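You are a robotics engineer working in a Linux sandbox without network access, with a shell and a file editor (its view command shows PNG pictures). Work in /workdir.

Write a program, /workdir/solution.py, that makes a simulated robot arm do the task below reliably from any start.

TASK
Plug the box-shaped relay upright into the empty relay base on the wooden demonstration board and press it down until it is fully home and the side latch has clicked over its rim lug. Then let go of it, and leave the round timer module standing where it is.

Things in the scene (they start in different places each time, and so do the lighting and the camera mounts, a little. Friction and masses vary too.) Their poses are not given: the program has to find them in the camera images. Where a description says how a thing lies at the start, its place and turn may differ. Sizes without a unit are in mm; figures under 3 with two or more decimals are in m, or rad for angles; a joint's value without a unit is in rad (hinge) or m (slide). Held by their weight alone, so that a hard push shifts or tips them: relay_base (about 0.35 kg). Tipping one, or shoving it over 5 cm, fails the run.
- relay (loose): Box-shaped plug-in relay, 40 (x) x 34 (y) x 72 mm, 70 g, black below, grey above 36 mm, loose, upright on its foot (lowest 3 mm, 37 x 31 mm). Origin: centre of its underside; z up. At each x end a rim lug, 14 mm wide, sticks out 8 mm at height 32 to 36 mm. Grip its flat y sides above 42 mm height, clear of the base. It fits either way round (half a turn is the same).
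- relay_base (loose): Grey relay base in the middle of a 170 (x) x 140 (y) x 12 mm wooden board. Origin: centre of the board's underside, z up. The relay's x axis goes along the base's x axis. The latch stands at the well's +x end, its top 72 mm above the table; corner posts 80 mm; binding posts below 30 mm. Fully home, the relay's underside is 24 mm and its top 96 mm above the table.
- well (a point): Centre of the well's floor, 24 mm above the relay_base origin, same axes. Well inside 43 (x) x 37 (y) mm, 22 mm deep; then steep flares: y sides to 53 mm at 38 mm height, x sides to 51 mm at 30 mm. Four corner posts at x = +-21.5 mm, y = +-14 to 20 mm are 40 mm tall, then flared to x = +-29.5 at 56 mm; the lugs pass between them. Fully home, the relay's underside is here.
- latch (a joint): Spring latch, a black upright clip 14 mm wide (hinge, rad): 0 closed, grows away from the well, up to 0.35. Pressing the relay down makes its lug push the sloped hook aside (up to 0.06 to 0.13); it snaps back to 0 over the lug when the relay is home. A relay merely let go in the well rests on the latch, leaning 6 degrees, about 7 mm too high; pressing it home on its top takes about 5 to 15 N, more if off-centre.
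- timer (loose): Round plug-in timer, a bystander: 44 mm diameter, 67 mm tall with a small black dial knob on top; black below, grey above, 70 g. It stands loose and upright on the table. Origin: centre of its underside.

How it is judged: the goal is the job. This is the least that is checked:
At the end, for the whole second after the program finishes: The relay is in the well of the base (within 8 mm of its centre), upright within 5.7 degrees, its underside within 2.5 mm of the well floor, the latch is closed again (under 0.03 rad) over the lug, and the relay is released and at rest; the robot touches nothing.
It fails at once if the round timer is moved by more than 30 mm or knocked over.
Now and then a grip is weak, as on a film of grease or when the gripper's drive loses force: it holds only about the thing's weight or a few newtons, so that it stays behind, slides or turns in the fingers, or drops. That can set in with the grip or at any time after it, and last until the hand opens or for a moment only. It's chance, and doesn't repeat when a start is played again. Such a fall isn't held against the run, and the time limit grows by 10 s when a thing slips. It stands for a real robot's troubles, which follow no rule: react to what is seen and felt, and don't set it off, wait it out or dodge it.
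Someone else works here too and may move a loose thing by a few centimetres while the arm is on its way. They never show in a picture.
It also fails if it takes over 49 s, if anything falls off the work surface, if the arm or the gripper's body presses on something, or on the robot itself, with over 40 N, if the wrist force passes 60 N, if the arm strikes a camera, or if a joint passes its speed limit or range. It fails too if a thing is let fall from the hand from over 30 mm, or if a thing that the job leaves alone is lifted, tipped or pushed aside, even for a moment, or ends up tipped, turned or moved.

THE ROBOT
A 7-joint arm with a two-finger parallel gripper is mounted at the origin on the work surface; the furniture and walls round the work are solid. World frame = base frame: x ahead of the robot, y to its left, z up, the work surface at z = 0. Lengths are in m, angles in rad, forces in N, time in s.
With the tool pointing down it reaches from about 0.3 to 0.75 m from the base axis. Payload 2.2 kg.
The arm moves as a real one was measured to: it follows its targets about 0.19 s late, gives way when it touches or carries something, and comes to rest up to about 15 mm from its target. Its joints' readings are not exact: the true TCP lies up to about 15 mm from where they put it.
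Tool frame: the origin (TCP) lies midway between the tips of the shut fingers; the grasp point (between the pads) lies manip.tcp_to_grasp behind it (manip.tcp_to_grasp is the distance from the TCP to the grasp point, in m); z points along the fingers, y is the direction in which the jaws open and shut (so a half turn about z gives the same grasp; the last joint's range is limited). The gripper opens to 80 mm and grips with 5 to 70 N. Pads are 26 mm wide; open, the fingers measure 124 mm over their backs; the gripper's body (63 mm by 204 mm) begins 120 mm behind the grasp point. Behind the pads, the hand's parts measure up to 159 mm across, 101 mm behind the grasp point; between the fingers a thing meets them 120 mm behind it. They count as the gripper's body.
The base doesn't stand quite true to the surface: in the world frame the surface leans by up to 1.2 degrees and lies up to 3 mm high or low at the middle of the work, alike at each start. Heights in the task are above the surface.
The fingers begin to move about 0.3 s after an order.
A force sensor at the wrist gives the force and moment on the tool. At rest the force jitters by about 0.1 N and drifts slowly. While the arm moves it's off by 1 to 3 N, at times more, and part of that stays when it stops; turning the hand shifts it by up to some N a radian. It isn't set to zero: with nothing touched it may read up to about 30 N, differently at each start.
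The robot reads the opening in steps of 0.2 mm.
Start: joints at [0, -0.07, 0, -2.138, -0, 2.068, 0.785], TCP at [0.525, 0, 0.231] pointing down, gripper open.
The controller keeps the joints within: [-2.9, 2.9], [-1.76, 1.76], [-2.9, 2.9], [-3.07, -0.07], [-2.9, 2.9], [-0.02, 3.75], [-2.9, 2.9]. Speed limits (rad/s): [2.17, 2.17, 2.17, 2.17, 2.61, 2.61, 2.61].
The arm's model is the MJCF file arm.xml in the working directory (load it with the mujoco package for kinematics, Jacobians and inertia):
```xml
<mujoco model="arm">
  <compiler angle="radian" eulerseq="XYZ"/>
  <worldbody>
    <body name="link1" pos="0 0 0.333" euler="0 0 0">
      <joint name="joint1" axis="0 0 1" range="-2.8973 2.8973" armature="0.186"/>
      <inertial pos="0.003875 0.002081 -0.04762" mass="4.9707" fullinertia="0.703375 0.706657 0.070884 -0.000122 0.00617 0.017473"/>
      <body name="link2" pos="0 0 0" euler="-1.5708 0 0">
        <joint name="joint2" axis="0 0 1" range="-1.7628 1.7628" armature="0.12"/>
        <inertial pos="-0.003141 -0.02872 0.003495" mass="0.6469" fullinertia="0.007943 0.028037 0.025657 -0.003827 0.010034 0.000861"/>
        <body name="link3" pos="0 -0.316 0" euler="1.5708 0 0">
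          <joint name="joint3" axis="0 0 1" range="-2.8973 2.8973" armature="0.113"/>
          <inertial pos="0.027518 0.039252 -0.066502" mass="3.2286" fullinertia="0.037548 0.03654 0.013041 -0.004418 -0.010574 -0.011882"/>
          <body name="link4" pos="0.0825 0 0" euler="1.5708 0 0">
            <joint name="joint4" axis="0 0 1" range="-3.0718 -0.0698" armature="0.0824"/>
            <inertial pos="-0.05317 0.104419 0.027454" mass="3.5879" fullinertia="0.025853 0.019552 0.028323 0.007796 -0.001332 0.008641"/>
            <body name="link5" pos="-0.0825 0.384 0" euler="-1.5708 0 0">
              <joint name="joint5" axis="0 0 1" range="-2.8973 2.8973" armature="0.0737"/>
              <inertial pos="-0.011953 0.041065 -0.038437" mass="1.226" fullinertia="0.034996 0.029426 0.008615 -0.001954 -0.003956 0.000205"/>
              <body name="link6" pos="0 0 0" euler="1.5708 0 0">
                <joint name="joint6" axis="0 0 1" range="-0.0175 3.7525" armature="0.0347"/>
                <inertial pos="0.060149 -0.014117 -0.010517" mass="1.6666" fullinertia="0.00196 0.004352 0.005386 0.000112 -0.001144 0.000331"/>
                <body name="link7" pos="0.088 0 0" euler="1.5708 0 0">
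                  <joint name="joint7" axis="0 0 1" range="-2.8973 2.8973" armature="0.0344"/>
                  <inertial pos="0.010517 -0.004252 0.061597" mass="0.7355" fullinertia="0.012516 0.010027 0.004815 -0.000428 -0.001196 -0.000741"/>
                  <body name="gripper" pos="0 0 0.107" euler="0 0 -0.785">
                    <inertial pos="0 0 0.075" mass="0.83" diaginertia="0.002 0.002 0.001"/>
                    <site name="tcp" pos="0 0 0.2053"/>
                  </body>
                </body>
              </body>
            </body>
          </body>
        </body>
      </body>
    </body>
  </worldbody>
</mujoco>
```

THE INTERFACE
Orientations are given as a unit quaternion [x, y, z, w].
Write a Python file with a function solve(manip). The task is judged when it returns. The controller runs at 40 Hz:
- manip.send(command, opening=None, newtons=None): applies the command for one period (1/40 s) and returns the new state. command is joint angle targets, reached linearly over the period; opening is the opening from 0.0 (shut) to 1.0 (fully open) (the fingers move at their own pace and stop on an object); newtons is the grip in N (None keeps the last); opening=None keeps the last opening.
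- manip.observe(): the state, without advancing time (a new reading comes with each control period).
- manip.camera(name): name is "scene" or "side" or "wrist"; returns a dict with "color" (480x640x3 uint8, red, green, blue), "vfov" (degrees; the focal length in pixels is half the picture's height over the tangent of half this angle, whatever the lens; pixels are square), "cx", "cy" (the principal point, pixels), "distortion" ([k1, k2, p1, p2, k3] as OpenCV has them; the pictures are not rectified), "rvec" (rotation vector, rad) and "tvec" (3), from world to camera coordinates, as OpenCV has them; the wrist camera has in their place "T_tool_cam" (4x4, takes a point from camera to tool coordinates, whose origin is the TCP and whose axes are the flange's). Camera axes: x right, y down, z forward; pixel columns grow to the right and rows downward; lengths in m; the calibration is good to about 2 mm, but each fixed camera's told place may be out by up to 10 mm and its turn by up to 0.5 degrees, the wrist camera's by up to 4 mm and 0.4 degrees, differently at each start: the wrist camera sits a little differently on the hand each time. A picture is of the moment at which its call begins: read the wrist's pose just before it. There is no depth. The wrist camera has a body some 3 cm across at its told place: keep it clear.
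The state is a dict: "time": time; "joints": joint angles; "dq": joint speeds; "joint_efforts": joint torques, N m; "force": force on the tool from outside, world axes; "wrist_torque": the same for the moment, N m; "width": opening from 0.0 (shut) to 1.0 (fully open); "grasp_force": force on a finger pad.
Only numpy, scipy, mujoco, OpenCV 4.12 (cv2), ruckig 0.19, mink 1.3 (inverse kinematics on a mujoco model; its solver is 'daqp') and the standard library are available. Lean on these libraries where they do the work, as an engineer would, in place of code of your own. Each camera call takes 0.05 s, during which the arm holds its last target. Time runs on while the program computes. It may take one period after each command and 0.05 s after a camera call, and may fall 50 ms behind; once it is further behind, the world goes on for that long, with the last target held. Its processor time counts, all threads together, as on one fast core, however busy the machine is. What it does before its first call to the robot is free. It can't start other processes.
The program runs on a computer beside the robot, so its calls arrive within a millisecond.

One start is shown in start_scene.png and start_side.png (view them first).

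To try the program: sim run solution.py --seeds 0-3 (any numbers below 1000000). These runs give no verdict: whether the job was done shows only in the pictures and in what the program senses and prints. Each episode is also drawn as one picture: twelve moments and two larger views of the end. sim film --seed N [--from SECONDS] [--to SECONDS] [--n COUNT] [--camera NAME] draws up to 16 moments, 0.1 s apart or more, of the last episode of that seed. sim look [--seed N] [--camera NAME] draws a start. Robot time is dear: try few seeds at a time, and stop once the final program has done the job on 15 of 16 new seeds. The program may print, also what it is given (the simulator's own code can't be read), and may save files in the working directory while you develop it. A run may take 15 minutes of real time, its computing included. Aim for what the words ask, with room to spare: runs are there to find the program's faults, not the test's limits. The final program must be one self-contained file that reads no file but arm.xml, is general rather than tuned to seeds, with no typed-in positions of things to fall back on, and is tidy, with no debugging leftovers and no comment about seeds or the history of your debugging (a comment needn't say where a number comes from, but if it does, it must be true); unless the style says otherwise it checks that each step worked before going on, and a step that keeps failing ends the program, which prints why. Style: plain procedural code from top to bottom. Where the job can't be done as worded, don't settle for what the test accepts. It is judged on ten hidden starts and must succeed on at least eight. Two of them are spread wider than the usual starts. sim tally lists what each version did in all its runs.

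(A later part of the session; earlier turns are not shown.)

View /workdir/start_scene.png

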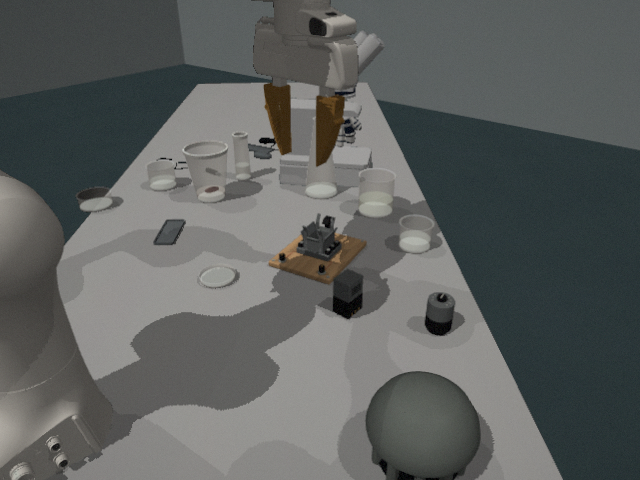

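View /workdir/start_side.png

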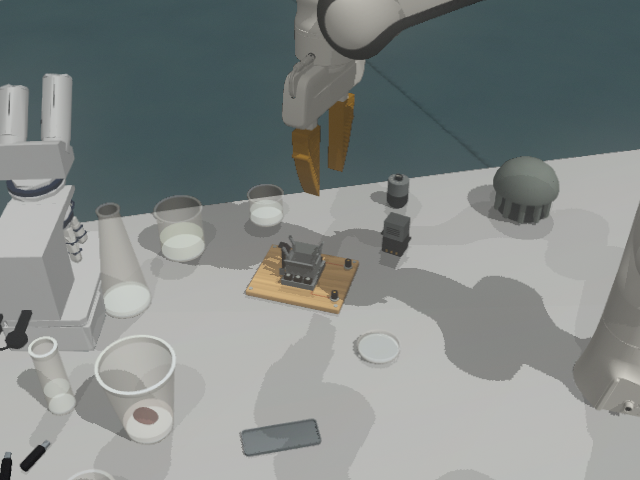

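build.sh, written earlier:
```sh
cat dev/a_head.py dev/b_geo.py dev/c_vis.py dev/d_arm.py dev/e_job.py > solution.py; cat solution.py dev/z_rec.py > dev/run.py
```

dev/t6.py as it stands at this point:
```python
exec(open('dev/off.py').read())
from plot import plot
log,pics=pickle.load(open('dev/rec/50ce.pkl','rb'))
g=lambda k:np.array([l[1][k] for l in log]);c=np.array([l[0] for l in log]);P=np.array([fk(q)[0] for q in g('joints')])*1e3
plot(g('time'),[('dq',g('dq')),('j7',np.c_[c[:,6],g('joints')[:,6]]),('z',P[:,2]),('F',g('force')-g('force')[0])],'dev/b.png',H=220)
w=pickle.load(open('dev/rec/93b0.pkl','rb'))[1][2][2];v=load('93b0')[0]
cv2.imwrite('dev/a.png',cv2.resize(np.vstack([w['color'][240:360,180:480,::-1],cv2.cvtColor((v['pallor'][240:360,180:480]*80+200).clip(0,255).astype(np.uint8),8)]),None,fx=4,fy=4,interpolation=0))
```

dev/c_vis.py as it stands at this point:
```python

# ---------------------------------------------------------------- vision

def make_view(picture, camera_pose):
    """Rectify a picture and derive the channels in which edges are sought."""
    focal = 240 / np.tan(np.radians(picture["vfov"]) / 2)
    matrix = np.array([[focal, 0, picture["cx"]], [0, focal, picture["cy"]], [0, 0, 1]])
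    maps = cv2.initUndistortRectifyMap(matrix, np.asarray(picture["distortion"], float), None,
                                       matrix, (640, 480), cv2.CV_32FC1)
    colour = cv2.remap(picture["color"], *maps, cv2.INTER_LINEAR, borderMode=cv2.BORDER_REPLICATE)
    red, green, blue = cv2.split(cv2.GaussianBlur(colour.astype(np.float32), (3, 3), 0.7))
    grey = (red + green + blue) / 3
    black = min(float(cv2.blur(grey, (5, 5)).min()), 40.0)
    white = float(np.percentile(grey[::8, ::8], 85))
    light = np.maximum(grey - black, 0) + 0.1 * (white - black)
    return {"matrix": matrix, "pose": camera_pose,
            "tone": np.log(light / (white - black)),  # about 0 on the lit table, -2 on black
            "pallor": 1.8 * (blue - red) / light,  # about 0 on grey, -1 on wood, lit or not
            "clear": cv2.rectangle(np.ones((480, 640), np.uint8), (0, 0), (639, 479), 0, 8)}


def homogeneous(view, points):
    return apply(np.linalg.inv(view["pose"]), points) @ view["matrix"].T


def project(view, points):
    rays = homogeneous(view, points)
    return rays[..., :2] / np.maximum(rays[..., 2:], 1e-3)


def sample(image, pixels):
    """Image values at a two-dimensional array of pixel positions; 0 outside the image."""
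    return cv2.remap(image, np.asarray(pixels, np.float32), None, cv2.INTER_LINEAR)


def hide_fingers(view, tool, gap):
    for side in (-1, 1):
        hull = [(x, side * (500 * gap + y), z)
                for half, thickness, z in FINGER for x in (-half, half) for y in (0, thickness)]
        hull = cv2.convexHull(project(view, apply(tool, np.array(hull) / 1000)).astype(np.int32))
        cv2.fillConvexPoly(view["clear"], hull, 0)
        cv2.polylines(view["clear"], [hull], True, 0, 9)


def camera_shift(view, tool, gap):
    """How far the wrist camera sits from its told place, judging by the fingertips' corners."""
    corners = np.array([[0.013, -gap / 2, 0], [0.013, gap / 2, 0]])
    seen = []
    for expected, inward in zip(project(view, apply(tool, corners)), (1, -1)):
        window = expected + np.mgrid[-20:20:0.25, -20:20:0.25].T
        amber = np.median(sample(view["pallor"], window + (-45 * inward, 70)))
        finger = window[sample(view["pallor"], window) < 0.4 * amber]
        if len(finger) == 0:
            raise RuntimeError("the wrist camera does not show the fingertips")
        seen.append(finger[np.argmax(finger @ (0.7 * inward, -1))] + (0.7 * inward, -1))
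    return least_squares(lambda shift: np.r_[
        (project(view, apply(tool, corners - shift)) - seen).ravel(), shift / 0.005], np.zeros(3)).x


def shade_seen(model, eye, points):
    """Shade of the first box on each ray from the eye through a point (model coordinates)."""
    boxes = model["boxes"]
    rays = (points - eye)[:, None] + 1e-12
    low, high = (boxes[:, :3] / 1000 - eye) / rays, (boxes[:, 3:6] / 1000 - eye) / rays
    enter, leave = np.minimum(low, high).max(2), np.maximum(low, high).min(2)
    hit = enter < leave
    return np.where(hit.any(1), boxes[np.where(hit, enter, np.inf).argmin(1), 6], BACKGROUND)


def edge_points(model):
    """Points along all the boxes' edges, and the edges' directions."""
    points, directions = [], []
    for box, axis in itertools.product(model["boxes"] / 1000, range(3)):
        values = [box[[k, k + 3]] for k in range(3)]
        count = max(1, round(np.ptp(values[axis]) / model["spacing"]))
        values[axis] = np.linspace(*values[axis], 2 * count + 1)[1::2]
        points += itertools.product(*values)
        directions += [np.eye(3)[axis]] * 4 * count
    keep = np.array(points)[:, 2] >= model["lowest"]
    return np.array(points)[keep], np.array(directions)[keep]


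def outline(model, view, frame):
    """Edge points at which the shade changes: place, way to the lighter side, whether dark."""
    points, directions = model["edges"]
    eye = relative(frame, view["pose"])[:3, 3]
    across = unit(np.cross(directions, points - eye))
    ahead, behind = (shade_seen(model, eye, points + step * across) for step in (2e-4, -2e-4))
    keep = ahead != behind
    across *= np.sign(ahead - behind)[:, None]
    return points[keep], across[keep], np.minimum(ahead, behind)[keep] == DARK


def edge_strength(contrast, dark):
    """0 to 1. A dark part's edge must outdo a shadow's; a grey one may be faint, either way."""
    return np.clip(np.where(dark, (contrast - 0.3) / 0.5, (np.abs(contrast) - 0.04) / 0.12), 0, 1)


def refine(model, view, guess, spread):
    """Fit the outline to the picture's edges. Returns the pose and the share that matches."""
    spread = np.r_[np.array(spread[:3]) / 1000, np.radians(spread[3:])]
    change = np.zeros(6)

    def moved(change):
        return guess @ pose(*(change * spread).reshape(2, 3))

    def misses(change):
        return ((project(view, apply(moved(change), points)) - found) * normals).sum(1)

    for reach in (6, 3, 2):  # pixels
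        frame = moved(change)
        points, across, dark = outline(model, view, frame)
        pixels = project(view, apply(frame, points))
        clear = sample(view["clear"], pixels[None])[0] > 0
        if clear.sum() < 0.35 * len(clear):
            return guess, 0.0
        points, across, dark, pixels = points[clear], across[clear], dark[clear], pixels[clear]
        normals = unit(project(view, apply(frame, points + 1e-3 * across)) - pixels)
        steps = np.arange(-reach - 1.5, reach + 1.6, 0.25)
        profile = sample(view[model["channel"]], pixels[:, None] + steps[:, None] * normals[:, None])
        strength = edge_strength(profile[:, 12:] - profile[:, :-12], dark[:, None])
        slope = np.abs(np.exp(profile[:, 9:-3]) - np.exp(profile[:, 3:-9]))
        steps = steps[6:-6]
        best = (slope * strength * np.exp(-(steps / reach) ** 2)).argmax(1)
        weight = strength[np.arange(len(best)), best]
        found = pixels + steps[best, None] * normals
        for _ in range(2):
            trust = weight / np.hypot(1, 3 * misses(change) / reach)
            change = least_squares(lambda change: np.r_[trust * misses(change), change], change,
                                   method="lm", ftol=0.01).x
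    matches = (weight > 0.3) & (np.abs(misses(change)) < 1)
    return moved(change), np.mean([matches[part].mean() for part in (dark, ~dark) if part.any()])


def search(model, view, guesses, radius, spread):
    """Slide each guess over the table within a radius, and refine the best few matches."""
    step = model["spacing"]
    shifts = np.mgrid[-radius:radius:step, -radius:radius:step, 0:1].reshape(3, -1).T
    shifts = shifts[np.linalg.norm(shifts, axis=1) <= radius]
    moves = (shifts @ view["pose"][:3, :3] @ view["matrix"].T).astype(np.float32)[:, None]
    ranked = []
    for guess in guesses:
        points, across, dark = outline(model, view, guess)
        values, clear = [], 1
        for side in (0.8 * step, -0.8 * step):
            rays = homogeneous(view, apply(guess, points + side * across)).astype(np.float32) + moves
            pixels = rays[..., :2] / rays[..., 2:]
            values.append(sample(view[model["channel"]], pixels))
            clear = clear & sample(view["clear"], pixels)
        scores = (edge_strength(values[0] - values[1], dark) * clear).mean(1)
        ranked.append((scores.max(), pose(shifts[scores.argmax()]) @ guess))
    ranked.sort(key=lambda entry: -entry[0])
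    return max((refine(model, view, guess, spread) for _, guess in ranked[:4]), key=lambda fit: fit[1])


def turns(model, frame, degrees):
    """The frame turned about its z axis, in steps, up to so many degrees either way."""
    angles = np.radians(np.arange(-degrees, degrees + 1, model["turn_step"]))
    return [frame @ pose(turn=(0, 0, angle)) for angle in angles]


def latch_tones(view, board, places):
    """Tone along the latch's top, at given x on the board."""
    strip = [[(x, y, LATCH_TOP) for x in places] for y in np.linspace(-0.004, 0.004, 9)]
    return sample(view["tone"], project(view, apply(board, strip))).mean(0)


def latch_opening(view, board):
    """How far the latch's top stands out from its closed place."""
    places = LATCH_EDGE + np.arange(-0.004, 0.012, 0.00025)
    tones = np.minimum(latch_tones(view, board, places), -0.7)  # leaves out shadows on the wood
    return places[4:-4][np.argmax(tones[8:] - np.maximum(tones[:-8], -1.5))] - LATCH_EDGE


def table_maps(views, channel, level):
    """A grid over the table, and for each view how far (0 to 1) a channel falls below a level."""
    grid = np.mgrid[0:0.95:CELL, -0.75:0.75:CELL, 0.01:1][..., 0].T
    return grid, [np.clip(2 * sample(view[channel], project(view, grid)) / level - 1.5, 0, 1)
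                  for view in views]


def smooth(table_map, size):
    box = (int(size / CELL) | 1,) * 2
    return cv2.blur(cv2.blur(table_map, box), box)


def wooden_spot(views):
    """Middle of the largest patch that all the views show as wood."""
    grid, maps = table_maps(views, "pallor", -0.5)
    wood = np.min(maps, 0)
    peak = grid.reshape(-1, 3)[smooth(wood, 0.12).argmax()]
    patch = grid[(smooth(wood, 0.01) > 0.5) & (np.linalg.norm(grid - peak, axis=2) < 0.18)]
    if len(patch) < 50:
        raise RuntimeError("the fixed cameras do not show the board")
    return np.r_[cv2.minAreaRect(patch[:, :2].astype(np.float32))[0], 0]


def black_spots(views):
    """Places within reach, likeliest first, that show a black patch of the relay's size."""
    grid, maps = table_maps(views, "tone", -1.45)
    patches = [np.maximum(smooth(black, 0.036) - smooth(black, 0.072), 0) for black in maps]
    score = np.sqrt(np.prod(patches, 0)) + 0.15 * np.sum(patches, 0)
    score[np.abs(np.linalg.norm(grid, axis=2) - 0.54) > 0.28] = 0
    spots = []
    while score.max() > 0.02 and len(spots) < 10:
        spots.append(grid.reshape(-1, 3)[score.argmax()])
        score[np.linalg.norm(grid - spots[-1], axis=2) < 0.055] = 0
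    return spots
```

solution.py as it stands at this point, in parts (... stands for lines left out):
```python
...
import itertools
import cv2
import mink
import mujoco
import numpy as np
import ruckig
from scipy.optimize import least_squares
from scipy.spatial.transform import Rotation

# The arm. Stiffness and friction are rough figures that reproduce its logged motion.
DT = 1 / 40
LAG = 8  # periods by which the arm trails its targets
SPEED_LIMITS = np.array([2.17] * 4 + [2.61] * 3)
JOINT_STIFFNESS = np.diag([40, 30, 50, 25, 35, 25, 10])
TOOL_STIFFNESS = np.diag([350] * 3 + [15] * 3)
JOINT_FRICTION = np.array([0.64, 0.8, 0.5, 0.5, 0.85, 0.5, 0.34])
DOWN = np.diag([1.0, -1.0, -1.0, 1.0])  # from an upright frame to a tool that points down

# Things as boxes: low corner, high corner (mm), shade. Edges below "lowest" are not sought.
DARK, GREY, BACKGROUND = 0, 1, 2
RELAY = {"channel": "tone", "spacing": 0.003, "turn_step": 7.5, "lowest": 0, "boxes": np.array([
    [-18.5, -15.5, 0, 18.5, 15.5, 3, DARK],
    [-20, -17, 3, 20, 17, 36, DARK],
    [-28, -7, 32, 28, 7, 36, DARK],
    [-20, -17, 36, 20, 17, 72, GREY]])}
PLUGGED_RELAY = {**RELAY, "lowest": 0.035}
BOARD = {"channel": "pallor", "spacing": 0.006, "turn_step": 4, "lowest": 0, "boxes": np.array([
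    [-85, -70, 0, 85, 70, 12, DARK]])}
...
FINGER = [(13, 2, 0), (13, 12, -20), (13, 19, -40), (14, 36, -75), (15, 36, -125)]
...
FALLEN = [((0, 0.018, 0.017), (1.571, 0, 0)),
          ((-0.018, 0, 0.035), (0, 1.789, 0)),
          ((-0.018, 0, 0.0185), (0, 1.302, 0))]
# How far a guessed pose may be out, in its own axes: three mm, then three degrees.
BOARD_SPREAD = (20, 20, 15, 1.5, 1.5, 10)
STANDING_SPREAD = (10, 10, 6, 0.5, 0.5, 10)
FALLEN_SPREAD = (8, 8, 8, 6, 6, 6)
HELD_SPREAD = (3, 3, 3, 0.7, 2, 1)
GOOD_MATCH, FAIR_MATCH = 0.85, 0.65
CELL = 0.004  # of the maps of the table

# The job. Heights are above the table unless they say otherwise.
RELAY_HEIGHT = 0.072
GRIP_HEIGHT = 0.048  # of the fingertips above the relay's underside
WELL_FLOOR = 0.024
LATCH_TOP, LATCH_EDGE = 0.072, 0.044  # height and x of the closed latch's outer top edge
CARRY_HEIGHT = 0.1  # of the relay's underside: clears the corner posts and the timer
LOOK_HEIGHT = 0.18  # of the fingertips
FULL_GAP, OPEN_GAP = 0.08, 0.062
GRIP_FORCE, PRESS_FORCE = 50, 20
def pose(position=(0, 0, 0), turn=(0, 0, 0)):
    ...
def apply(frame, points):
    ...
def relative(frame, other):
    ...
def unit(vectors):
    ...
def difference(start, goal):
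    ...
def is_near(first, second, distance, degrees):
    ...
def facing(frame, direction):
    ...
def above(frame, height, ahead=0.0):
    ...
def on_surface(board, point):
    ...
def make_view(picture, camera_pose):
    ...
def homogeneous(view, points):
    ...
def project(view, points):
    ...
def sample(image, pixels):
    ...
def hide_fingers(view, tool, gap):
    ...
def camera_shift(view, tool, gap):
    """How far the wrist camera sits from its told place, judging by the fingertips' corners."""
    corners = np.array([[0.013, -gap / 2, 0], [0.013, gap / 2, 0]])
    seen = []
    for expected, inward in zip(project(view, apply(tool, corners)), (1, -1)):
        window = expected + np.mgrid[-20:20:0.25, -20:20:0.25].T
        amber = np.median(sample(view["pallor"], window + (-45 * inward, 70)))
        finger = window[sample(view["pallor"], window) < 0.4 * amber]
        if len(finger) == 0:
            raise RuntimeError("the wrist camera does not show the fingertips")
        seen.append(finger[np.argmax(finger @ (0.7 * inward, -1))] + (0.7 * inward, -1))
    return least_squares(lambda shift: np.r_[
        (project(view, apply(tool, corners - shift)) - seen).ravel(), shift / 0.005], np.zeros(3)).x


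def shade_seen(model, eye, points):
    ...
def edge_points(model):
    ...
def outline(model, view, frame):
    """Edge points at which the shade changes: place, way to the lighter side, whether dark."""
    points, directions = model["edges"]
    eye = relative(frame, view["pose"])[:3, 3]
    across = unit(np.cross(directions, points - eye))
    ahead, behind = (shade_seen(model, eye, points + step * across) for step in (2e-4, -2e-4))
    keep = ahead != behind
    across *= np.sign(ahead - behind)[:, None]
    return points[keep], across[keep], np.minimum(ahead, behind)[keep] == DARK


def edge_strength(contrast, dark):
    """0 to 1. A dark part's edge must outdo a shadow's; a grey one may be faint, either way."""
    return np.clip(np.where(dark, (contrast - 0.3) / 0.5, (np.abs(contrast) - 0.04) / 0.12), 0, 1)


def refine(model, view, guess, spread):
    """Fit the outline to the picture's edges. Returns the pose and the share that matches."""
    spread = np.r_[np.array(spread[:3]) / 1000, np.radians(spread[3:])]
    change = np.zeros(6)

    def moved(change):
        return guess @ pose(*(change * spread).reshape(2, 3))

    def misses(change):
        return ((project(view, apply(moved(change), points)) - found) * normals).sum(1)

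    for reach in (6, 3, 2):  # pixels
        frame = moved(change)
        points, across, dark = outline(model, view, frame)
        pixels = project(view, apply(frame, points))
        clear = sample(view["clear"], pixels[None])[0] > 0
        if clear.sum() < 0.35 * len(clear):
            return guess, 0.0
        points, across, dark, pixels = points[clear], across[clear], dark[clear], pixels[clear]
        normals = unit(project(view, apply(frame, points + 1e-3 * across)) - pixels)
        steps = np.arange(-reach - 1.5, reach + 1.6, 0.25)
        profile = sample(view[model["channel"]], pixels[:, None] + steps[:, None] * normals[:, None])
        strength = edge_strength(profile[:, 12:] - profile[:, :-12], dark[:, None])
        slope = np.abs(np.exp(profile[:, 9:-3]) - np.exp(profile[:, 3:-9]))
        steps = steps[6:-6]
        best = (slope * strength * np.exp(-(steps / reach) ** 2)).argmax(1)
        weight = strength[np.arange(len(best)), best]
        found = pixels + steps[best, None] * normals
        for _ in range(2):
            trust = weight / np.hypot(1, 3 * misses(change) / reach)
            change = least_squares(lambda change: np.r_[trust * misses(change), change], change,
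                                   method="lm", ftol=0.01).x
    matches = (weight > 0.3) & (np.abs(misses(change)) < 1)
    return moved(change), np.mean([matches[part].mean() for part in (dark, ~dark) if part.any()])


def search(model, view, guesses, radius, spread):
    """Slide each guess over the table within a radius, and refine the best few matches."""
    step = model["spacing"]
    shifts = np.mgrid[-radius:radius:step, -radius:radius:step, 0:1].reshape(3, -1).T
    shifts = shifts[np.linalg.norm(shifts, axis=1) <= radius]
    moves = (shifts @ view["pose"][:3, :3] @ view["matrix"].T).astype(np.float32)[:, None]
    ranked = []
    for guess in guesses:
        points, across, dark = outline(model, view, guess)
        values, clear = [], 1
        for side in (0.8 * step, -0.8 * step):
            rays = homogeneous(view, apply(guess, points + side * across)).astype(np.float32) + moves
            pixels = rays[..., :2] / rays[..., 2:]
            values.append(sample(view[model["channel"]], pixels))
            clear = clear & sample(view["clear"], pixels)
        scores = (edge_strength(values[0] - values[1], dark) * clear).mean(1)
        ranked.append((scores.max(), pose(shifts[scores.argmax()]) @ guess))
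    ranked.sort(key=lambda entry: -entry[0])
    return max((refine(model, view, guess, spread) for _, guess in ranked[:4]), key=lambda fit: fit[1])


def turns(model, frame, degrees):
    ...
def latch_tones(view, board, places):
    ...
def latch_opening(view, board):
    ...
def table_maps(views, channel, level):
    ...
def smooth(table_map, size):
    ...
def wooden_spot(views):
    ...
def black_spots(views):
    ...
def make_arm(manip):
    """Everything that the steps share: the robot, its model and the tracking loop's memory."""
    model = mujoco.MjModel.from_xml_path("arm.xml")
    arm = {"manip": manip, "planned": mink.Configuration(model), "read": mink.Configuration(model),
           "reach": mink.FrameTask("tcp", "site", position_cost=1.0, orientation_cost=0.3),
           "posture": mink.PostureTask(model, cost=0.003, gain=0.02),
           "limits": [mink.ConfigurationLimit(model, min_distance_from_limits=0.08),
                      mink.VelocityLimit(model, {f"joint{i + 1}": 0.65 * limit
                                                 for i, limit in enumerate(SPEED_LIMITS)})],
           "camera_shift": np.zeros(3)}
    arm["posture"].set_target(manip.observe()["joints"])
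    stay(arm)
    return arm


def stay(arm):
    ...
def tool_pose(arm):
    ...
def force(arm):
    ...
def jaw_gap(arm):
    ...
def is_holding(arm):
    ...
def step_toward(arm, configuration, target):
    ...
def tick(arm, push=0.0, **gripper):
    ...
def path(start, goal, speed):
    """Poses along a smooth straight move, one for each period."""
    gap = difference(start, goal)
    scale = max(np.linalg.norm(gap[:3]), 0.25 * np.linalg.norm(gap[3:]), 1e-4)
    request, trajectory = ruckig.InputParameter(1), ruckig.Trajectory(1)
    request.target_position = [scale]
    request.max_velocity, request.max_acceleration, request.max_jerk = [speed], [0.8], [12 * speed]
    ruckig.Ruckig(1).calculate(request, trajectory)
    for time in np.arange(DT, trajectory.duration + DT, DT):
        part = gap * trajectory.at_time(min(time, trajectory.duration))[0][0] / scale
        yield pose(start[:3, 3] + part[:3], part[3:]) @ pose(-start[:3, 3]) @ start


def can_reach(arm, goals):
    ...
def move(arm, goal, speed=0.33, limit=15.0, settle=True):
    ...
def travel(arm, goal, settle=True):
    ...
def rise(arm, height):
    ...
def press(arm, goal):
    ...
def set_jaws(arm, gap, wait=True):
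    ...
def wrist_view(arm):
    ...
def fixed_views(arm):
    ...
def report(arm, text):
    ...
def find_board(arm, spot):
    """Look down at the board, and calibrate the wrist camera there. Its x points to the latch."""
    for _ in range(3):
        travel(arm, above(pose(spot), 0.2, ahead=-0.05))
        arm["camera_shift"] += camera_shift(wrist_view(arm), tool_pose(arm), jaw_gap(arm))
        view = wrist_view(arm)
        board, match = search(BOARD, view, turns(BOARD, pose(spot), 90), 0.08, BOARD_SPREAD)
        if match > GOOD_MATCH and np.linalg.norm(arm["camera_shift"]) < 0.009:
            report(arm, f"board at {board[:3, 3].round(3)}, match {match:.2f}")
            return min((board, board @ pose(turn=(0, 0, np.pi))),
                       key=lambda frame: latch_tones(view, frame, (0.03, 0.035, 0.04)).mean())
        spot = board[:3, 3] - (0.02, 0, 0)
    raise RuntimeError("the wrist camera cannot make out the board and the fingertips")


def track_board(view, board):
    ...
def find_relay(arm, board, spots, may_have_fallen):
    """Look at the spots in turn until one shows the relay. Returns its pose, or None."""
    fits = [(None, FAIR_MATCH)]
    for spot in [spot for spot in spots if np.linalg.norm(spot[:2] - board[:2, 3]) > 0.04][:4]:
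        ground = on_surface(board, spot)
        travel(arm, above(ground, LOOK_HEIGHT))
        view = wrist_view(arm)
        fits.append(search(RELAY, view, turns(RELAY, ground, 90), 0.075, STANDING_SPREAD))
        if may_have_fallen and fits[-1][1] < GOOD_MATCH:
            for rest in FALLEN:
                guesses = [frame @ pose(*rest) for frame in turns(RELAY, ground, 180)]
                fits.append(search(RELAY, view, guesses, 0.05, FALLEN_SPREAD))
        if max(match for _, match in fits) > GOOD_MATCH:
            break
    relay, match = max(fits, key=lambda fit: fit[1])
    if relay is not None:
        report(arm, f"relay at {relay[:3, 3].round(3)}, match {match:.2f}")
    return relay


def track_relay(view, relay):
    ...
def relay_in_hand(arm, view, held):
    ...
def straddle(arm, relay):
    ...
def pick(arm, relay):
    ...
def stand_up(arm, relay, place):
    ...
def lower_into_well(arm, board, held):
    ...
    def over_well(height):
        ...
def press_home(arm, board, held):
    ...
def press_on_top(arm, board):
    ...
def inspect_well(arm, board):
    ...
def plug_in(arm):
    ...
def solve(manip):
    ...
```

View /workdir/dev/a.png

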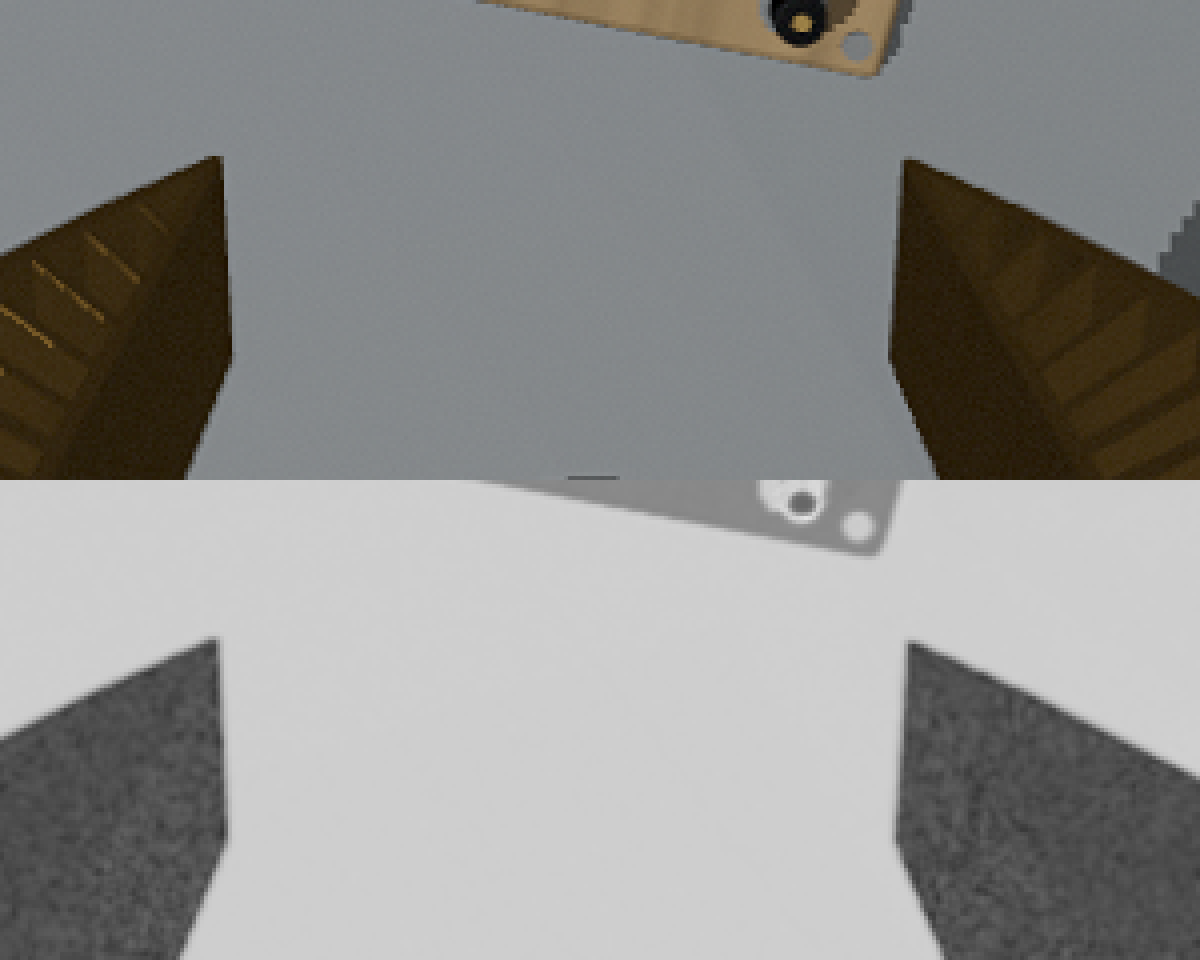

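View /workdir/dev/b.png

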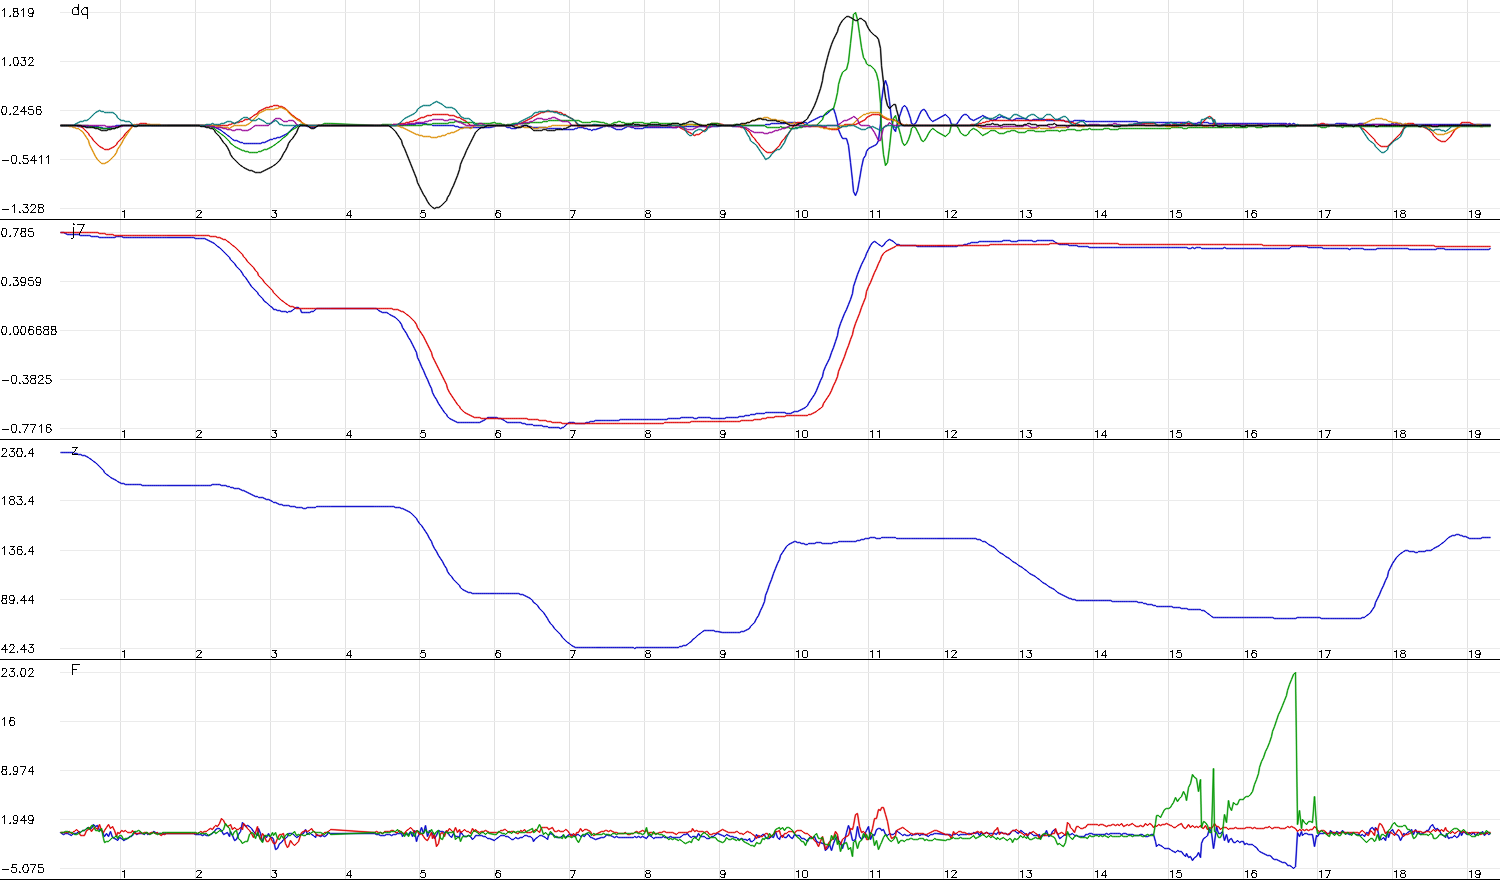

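```bash
cd /workdir; cat > dev/ed.py <<'E'
def ed(f,*pairs):
    s=open(f'dev/{f}.py').read()
    for a,b in zip(pairs[::2],pairs[1::2]):
        assert s.count(a)>=1,a
        s=s.replace(a,b)
    open(f'dev/{f}.py','w').write(s)
E
python - <<'E'
exec(open('dev/ed.py').read())
ed('c_vis','''        finger = window[sample(view["pallor"], window) < 0.4 * amber]
        if len(finger) == 0:
            raise RuntimeError("the wrist camera does not show the fingertips")
''','''        count, labels = cv2.connectedComponents(np.uint8(sample(view["pallor"], window) < 0.4 * amber))
        if count < 2:
            raise RuntimeError("the wrist camera does not show the fingertips")
        finger = window[labels == np.bincount(labels[-1], minlength=2)[1:].argmax() + 1]
''',
'''place, way to the lighter side, whether dark."""''','''place, way to the lighter side, kind of edge."""''',
'''np.minimum(ahead, behind)[keep] == DARK''','''(ahead + behind)[keep]''',
'''def edge_strength(contrast, dark):
    """0 to 1. A dark part's edge must outdo a shadow's; a grey one may be faint, either way."""
    return np.clip(np.where(dark, (contrast - 0.3) / 0.5, (np.abs(contrast) - 0.04) / 0.12), 0, 1)
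''','''def edge_strength(contrast, kinds):
    """0 to 1. A dark part's outline must outdo a shadow's; a grey one may be faint, either way."""
    full = np.select([kinds == DARK + BACKGROUND, kinds == DARK + GREY], [0.8, 0.45], 0.15)
    contrast = np.where(kinds == GREY + BACKGROUND, np.abs(contrast), contrast)
    return np.clip(contrast * np.float32(1.5 / full) - 0.5, 0, 1)
''',
'across, dark =','across, kinds =','across, dark, pixels = points[clear], across[clear], dark[clear], pixels[clear]','across, kinds, pixels = (each[clear] for each in (points, across, kinds, pixels))',
'dark[:, None])','kinds[:, None])','values[1], dark)','values[1], kinds)',
'''    return moved(change), np.mean([matches[part].mean() for part in (dark, ~dark) if part.any()])''',
'''    grey = kinds == GREY + BACKGROUND
    return moved(change), np.mean([matches[part].mean() for part in (grey, ~grey) if part.any()])''')
ed('a_head','SPEED_LIMITS = np.array([2.17] * 4 + [2.61] * 3)','JOINT_SPEEDS = [0.8, 1.2, 0.8, 1.3, 1.6, 1.6, 1.7]  # the most that is planned\nSPEED_GAIN = np.array([0.06, 0.12, 0.06, 0.12, 0.06, 0.06, 0.12])',
'0.85, 0.65','0.78, 0.62')
ed('d_arm','''{f"joint{i + 1}": 0.65 * limit
                                                 for i, limit in enumerate(SPEED_LIMITS)}''','''{f"joint{i + 1}": speed
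                                                 for i, speed in enumerate(JOINT_SPEEDS)}''',
'max(np.linalg.norm(gap[:3]), 0.25 * np.linalg.norm(gap[3:]), 1e-4)','np.linalg.norm(gap * (1, 1, 1, 0.28, 0.28, 0.28)) + 1e-4')
ed('e_job','''    for _ in range(3):
        travel(arm, above(pose(spot), 0.2, ahead=-0.05))
        arm["camera_shift"] += camera''','''    for ahead in (-0.06, -0.09, -0.03):
        travel(arm, above(pose(spot), 0.23, ahead))
        arm["camera_shift"] = np.zeros(3)
        arm["camera_shift"] = camera''','''        spot = board[:3, 3] - (0.02, 0, 0)
''','','above(ground, LOOK_HEIGHT))','above(ground, LOOK_HEIGHT, ahead=0.035))')
E
sh dev/build.sh; sim run dev/run.py --seeds 2,5,6,7,8,9 || true
```

```text
seed 2: ran (21.28 s, 0.53 s of it while the program computed)
  peaks (forces smoothed over 0.04 s; joint_speed as a share of its limit): {'wrist_N': 22.75, 'joint_speed': 0.36}; upsets: ['relay was moved 19 mm at 3.3 s']
  printed:
      1.9 s: board at [0.622 0.074 0.005], match 1.00
      4.6 s: relay at [ 0.599 -0.257 -0.002], match 0.98
     17.6 s: pressed to -0.5 mm above the floor, firm stop
     20.0 s: relay in the well: match 0.83; latch stands out 0.5 mm
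     20.0 s: done: the relay is home, latched and released
    dev/rec/93b0.pkl
seed 5: ran (21.03 s, 0.66 s of it while the program computed)
  peaks (forces smoothed over 0.04 s; joint_speed as a share of its limit): {'wrist_N': 22.82, 'joint_speed': 0.47}
  printed:
      2.0 s: board at [0.549 0.102 0.003], match 1.00
      4.5 s: relay at [ 0.433 -0.143 -0.005], match 0.97
     17.0 s: pressed to 0.1 mm above the floor, firm stop
     19.7 s: relay in the well: match 0.85; latch stands out -3.0 mm
     19.7 s: done: the relay is home, latched and released
    dev/rec/f51f.pkl
seed 6: ran (21.78 s, 0.66 s of it while the program computed)
  peaks (forces smoothed over 0.04 s; joint_speed as a share of its limit): {'wrist_N': 26.6, 'joint_speed': 0.41}
  printed:
      2.0 s: board at [0.588 0.133 0.005], match 1.00
      4.5 s: relay at [ 0.415 -0.2   -0.004], match 0.99
     18.1 s: pressed to 0.2 mm above the floor, firm stop
     20.5 s: relay in the well: match 0.84; latch stands out -0.5 mm
     20.5 s: done: the relay is home, latched and released
    dev/rec/e7b3.pkl
seed 7: ran (22.62 s, 0.6 s of it while the program computed)
  peaks (forces smoothed over 0.04 s; joint_speed as a share of its limit): {'wrist_N': 22.34, 'joint_speed': 0.42}
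  printed:
      1.7 s: board at [0.635 0.041 0.004], match 1.00
      4.3 s: relay at [ 0.62  -0.231 -0.002], match 0.96
     18.6 s: pressed to -0.2 mm above the floor, firm stop
     21.3 s: relay in the well: match 0.87; latch stands out 0.5 mm
     21.3 s: done: the relay is home, latched and released
    dev/rec/3d77.pkl
seed 8: ran (23.51 s, 0.98 s of it while the program computed)
  peaks (forces smoothed over 0.04 s; joint_speed as a share of its limit): {'wrist_N': 22.81, 'joint_speed': 0.42}; upsets: ['relay was moved 16 mm at 6.5 s']
  printed:
      2.0 s: board at [0.56  0.107 0.004], match 1.00
      7.5 s: relay at [ 0.467 -0.107 -0.003], match 0.92
     19.5 s: pressed to 0.1 mm above the floor, firm stop
     22.2 s: relay in the well: match 0.93; latch stands out 0.3 mm
     22.2 s: done: the relay is home, latched and released
    dev/rec/4e41.pkl
seed 9: ran (22.2 s, 1.07 s of it while the program computed)
  peaks (forces smoothed over 0.04 s; joint_speed as a share of its limit): {'wrist_N': 22.41, 'joint_speed': 0.36}; upsets: ['relay was moved 22 mm at 3.1 s']
  printed:
      2.1 s: board at [0.651 0.09  0.005], match 1.00
      3.9 s: relay at [ 0.447 -0.075  0.   ], match 0.90
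     18.1 s: pressed to 0.1 mm above the floor, firm stop
     20.9 s: relay in the well: match 0.81; latch stands out 0.0 mm
     20.9 s: done: the relay is home, latched and released
    dev/rec/6164.pkl
seed 2 drawn, picture: /workdir/pics/film_13_2.png
seed 5 drawn, picture: /workdir/pics/film_13_5.png
seed 6 drawn, picture: /workdir/pics/film_13_6.png
seed 7 drawn, picture: /workdir/pics/film_13_7.png
seed 8 drawn, picture: /workdir/pics/film_13_8.png
seed 9 drawn, picture: /workdir/pics/film_13_9.png
6 run
```

```bash
cd /workdir; cat > dev/t7.py <<'E'
exec(open('dev/off.py').read())
for n in 'bf77 50ce 35d0 93b0 f51f e7b3 3d77 4e41 6164'.split():
    v=load(n)[-1];b=v['tool']@DOWN@pose((.015,0,-.15))
    b,q=search(BOARD,v,turns(BOARD,b,8),.02,BOARD_SPREAD)
    g=np.mgrid[-.045:.07:.00025,-.04:.04:.00025,.072:1][...,0].T
    im=np.clip(np.exp(sample(v['tone'],project(v,apply(b,g)))*.6)*260,0,255).astype(np.uint8);im[:110,356]=255;out.append(im)
    print(n,latch_tones(v,b,np.arange(.036,.054,.001)),latch_opening(v,b))
save()
E
python dev/t7.py
```

View /workdir/dev/a.png

```text
bf77 [-1.  -1.  -1.  -1.  -1.  -0.9 -0.9 -0.9 -0.7 -0.1  0.   0.   0.   0.   0.   0.   0.   0. ] -0.0010000000000000009
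50ce [-2.  -2.  -2.  -1.9 -1.9 -1.9 -1.9 -1.9 -1.4 -0.7 -0.6 -0.6 -0.6 -0.6 -0.6 -0.6 -0.2  0. ] 0.0002500000000000002
35d0 [-1.7 -1.6 -1.6 -1.5 -1.5 -1.5 -1.5 -1.5 -1.  -0.4 -0.2 -0.2 -0.2 -0.2 -0.2 -0.2 -0.2 -0.2] 0.0
93b0 [-1.5 -1.3 -1.3 -1.3 -1.3 -1.3 -1.2 -1.3 -1.1 -0.4 -0.1 -0.  -0.  -0.  -0.  -0.  -0.  -0. ] 0.0005000000000000004
f51f [-1.7 -1.5 -1.5 -1.5 -1.4 -1.1 -0.9 -0.9 -1.  -0.6 -0.5 -0.3 -0.1 -0.1 -0.  -0.  -0.  -0. ] -0.0030000000000000027
e7b3 [-1.5 -1.4 -1.3 -1.3 -1.2 -1.2 -1.2 -1.2 -0.6 -0.1 -0.  -0.  -0.  -0.  -0.  -0.  -0.  -0. ] -0.0002500000000000002
3d77 [-1.3 -1.1 -1.  -1.  -1.  -1.  -1.  -1.1 -1.  -0.5 -0.4 -0.4 -0.3 -0.2 -0.1 -0.1 -0.1 -0.1] 0.0005000000000000004
4e41 [-1.1 -1.  -1.  -1.  -1.  -0.9 -0.9 -1.  -0.6 -0.1 -0.1 -0.1 -0.2 -0.1 -0.   0.   0.   0. ] 0.0002500000000000002
6164 [-1.3 -1.2 -1.2 -1.2 -1.2 -1.1 -1.1 -1.1 -0.7 -0.2 -0.1 -0.1 -0.1 -0.1 -0.1 -0.1 -0.1 -0.1] 0.0
```

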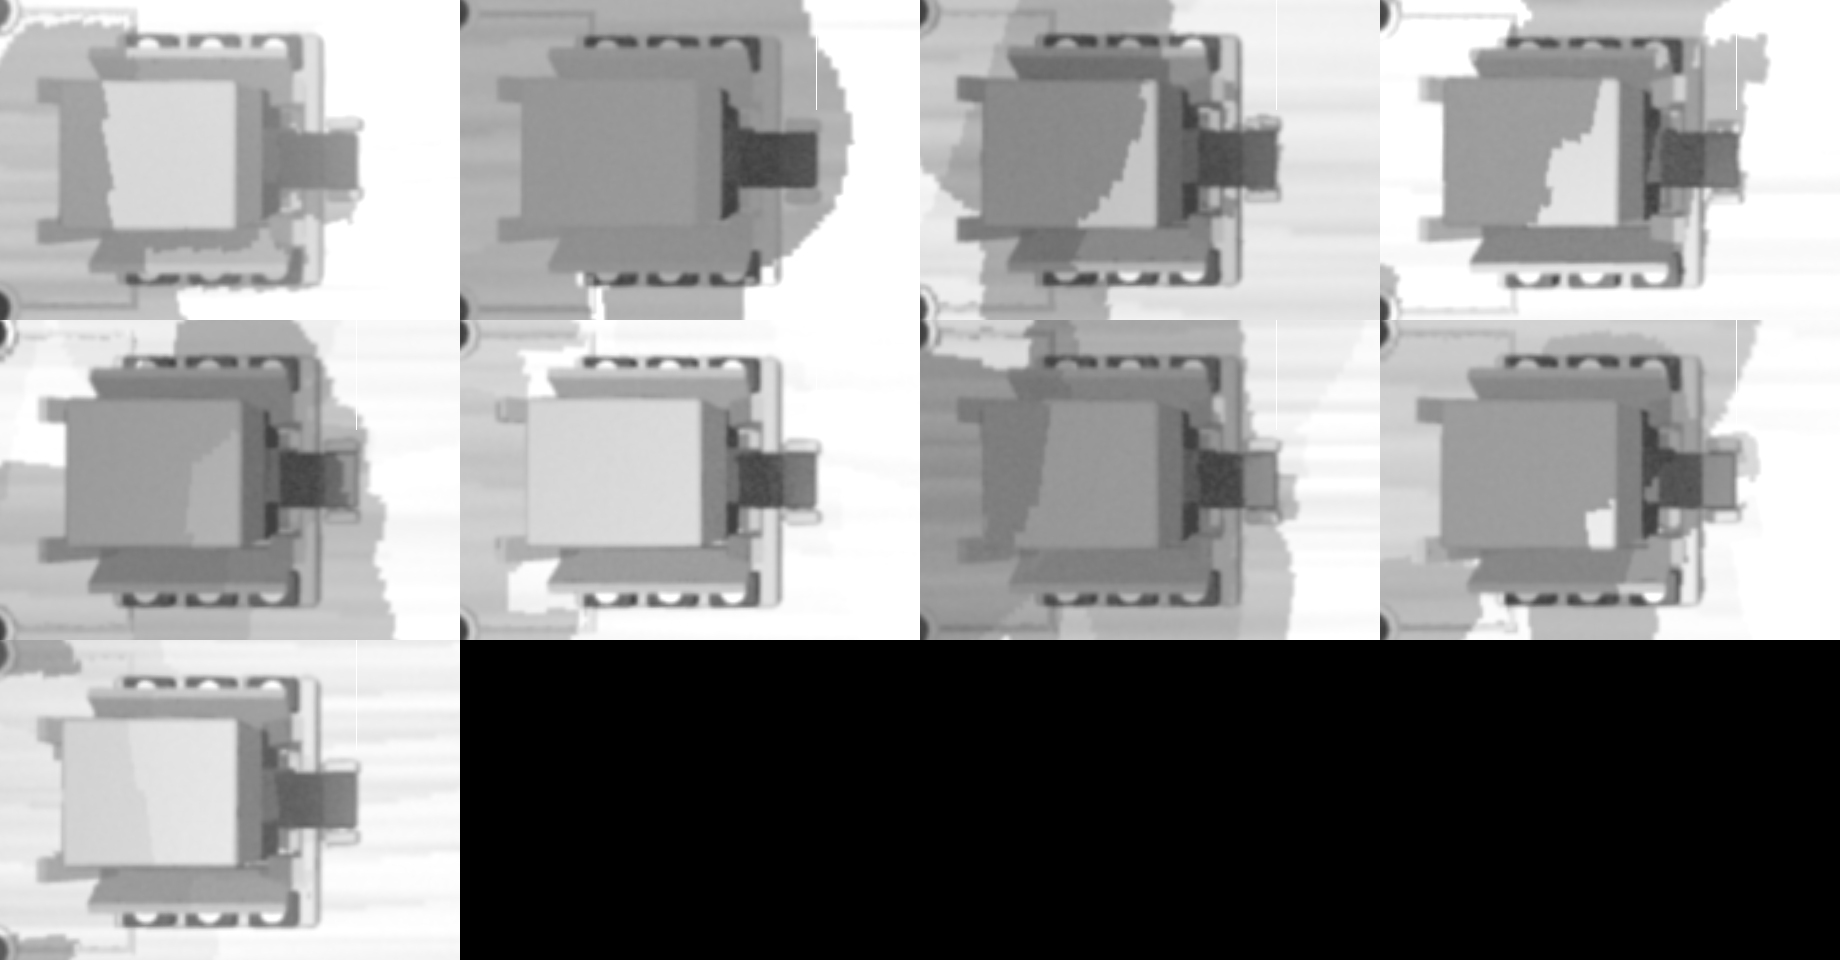

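```bash
cd /workdir; python - <<'E'
exec(open('dev/ed.py').read())
s=open('dev/c_vis.py').read()
a=s.index('def latch_tones');b=s.index('def table_maps')
s=s[:a]+'''def latch_profile(view, board, places):
    """Pallor at the height of the latch's top, at given x on the board: low where wood shows."""
    strip = [[(x, y, LATCH_TOP) for x in places] for y in np.linspace(-0.004, 0.004, 9)]
    return sample(view["pallor"], project(view, apply(board, strip))).mean(0)


def latch_opening(view, board):
    """How far the latch's top stands out from its closed place."""
    places = LATCH_EDGE + np.arange(-0.006, 0.02, 0.00025)
    profile = latch_profile(view, board, places)
    return places[3:-3][np.argmin(profile[6:] - profile[:-6])] - LATCH_EDGE


'''+s[b:]
open('dev/c_vis.py','w').write(s)
ed('e_job','return min((board','return max((board','latch_tones(view, frame, (0.03, 0.035, 0.04))','latch_profile(view, frame, (0.038, 0.041))')
E
sh dev/build.sh; sed -i s/latch_tones/latch_profile/ dev/t7.py; python dev/t7.py
cat > dev/z_fault.py <<'E'


_solve2 = solve
def solve(manip):
    import hashlib
    key=hashlib.md5(manip.camera('scene')['tvec'].tobytes()).hexdigest()[:4]
    mode=FAULTS.get(key,FAULTS['*']);print('fault',mode)
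    cfg=mink.Configuration(mujoco.MjModel.from_xml_path('arm.xml'));S=dict(p0=None,n=0,high=False)
    class W:
        tcp_to_grasp=manip.tcp_to_grasp
        observe=staticmethod(manip.observe);camera=staticmethod(manip.camera)
        def send(s,c,**k):
            st=manip.observe();cfg.update(st['joints']);p=cfg.data.site_xpos[0].copy()
            if S['p0'] is None and st['grasp_force']>20:S['p0']=p
            if S['p0'] is not None:
                d=np.linalg.norm((p-S['p0'])[:2]);h=p[2]-S['p0'][2]
                if S['n'] or (mode[0]=='dist' and d>mode[1]) or (mode[0]=='lift' and h>mode[1]) or (mode[0] in('well','weak') and d>.1 and h<mode[1]):
                    S['n']+=1
                    if S['n']==1: print('inject',st['time']);k=dict(opening=.48) if mode[0]!='weak' else dict(opening=0,newtons=5)
                    if S['n']==9 and mode[0]!='weak': k=dict(opening=0)
            return manip.send(c,**k)
    _solve2(W())
E
(cat dev/run.py dev/z_fault.py; echo "FAULTS={'f51f':('well',.055),'e7b3':('dist',.08),'3d77':('lift',.003),'*':('weak',.09)}") > dev/fault.py; sim run dev/fault.py --seeds 5-8
```

```text
bf77 [-0.7 -0.6 -0.6 -0.6 -0.6 -0.6 -0.6 -0.6 -0.8 -0.9 -0.9 -0.9 -0.9 -0.9 -0.9 -0.9 -0.9 -0.9] -0.0002499999999999933
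50ce [ 0.2  0.2  0.2  0.1  0.1  0.1  0.1  0.1 -0.5 -0.8 -0.8 -0.8 -0.8 -0.8 -0.8 -0.8 -0.7 -0.7] -0.0002499999999999933
35d0 [-0.5 -0.4 -0.4 -0.4 -0.4 -0.4 -0.4 -0.5 -0.9 -0.9 -0.9 -0.9 -0.9 -0.9 -0.9 -0.9 -0.9 -0.9] -0.0004999999999999935
93b0 [ 0.1  0.1  0.1  0.1  0.1  0.1  0.1  0.1 -0.4 -0.8 -0.8 -0.8 -0.8 -0.8 -0.8 -0.8 -0.8 -0.8] 6.938893903907228e-18
f51f [ 0.1  0.1  0.1  0.   0.   0.   0.   0.  -0.3 -0.8 -0.8 -0.7 -0.6 -0.6 -0.6 -0.6 -0.6 -0.6] 6.938893903907228e-18
e7b3 [ 0.2  0.1  0.1  0.1  0.1  0.1  0.2  0.1 -0.5 -0.6 -0.6 -0.6 -0.6 -0.6 -0.6 -0.6 -0.6 -0.6] -0.0004999999999999935
3d77 [ 0.1  0.1  0.1  0.1  0.1  0.1  0.1  0.1 -0.5 -0.8 -0.8 -0.8 -0.8 -0.8 -0.8 -0.8 -0.8 -0.8] 6.938893903907228e-18
4e41 [-0.  -0.  -0.  -0.  -0.  -0.  -0.  -0.1 -0.6 -0.7 -0.7 -0.7 -0.8 -0.7 -0.6 -0.6 -0.6 -0.6] -0.0004999999999999935
6164 [-0.7 -0.6 -0.6 -0.6 -0.5 -0.5 -0.5 -0.6 -0.9 -1.  -1.  -1.  -1.  -1.  -1.  -1.  -1.  -1. ] -0.0004999999999999935
seed 5: ran (28.1 s, 0.65 s of it while the program computed)
  peaks (forces smoothed over 0.04 s; joint_speed as a share of its limit): {'wrist_N': 23.0, 'joint_speed': 0.47}
  printed:
    fault ('well', 0.055)
      2.1 s: board at [0.549 0.102 0.003], match 1.00
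      4.6 s: relay at [ 0.434 -0.143 -0.004], match 0.97
    inject 14.775
     17.4 s: pressed to 10.4 mm above the floor, firm stop
     19.8 s: relay in the well: match 0.93; latch stands out 1.8 mm
     24.9 s: pressed to 1.5 mm above the floor, firm stop
     26.8 s: relay in the well: match 0.83; latch stands out -0.2 mm
     26.8 s: done: the relay is home, latched and released
    dev/rec/f51f.pkl
seed 6: stopped at 49.00 s: out of time (49.0 s, 6.07 s of it while the program computed)
  peaks (forces smoothed over 0.04 s; joint_speed as a share of its limit): {'wrist_N': 20.33, 'joint_speed': 0.68}
  printed:
    fault ('dist', 0.08)
      2.1 s: board at [0.588 0.134 0.005], match 1.00
      7.2 s: relay at [ 0.415 -0.2   -0.004], match 0.99
    inject 14.125
     17.1 s: relay in the well: match 0.45; latch stands out -0.7 mm
     21.8 s: pressed to -5.2 mm above the floor, no stop
     23.4 s: relay in the well: match 0.39; latch stands out -0.5 mm
     23.4 s: the relay fell from the hand
     30.3 s: relay at [0.453 0.009 0.034], match 1.00
     30.4 s: standing the fallen relay up
     46.5 s: relay at [ 0.458 -0.222  0.015], match 0.80
     46.5 s: standing the fallen relay up
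    dev/rec/e7b3.pkl
seed 7: ran (34.73 s, 1.0 s of it while the program computed)
  peaks (forces smoothed over 0.04 s; joint_speed as a share of its limit): {'wrist_N': 22.82, 'joint_speed': 0.44}
  printed:
    fault ('lift', 0.003)
      1.8 s: board at [0.635 0.041 0.004], match 1.00
      4.4 s: relay at [ 0.62  -0.231 -0.001], match 0.95
    inject 9.5
     11.8 s: the grip did not hold
     16.3 s: relay at [ 0.62  -0.229 -0.001], match 0.98
     30.7 s: pressed to -0.2 mm above the floor, firm stop
     33.4 s: relay in the well: match 0.85; latch stands out 0.0 mm
     33.4 s: done: the relay is home, latched and released
    dev/rec/3d77.pkl
seed 8: ran (37.23 s, 1.08 s of it while the program computed)
  peaks (forces smoothed over 0.04 s; joint_speed as a share of its limit): {'wrist_N': 23.38, 'joint_speed': 0.42}; upsets: ['relay was moved 16 mm at 6.6 s']
  printed:
    fault ('weak', 0.09)
      2.0 s: board at [0.56  0.107 0.004], match 1.00
      7.6 s: relay at [ 0.467 -0.107 -0.003], match 0.95
    inject 15.9333
     19.8 s: pressed to -5.1 mm above the floor, no stop
     22.6 s: relay in the well: match 0.80; latch stands out 2.3 mm
     27.2 s: pressed to 3.3 mm above the floor, firm stop
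     29.2 s: relay in the well: match 0.91; latch stands out -0.2 mm
     34.0 s: pressed to 3.1 mm above the floor, firm stop
     35.9 s: relay in the well: match 0.85; latch stands out -0.5 mm
     35.9 s: giving up: the relay is in the well but does not go home and latch
    dev/rec/4e41.pkl
seed 5 drawn, picture: /workdir/pics/film_17_5.png
seed 6 drawn, picture: /workdir/pics/film_17_6.png
seed 7 drawn, picture: /workdir/pics/film_17_7.png
seed 8 drawn, picture: /workdir/pics/film_17_8.png
4 run
```

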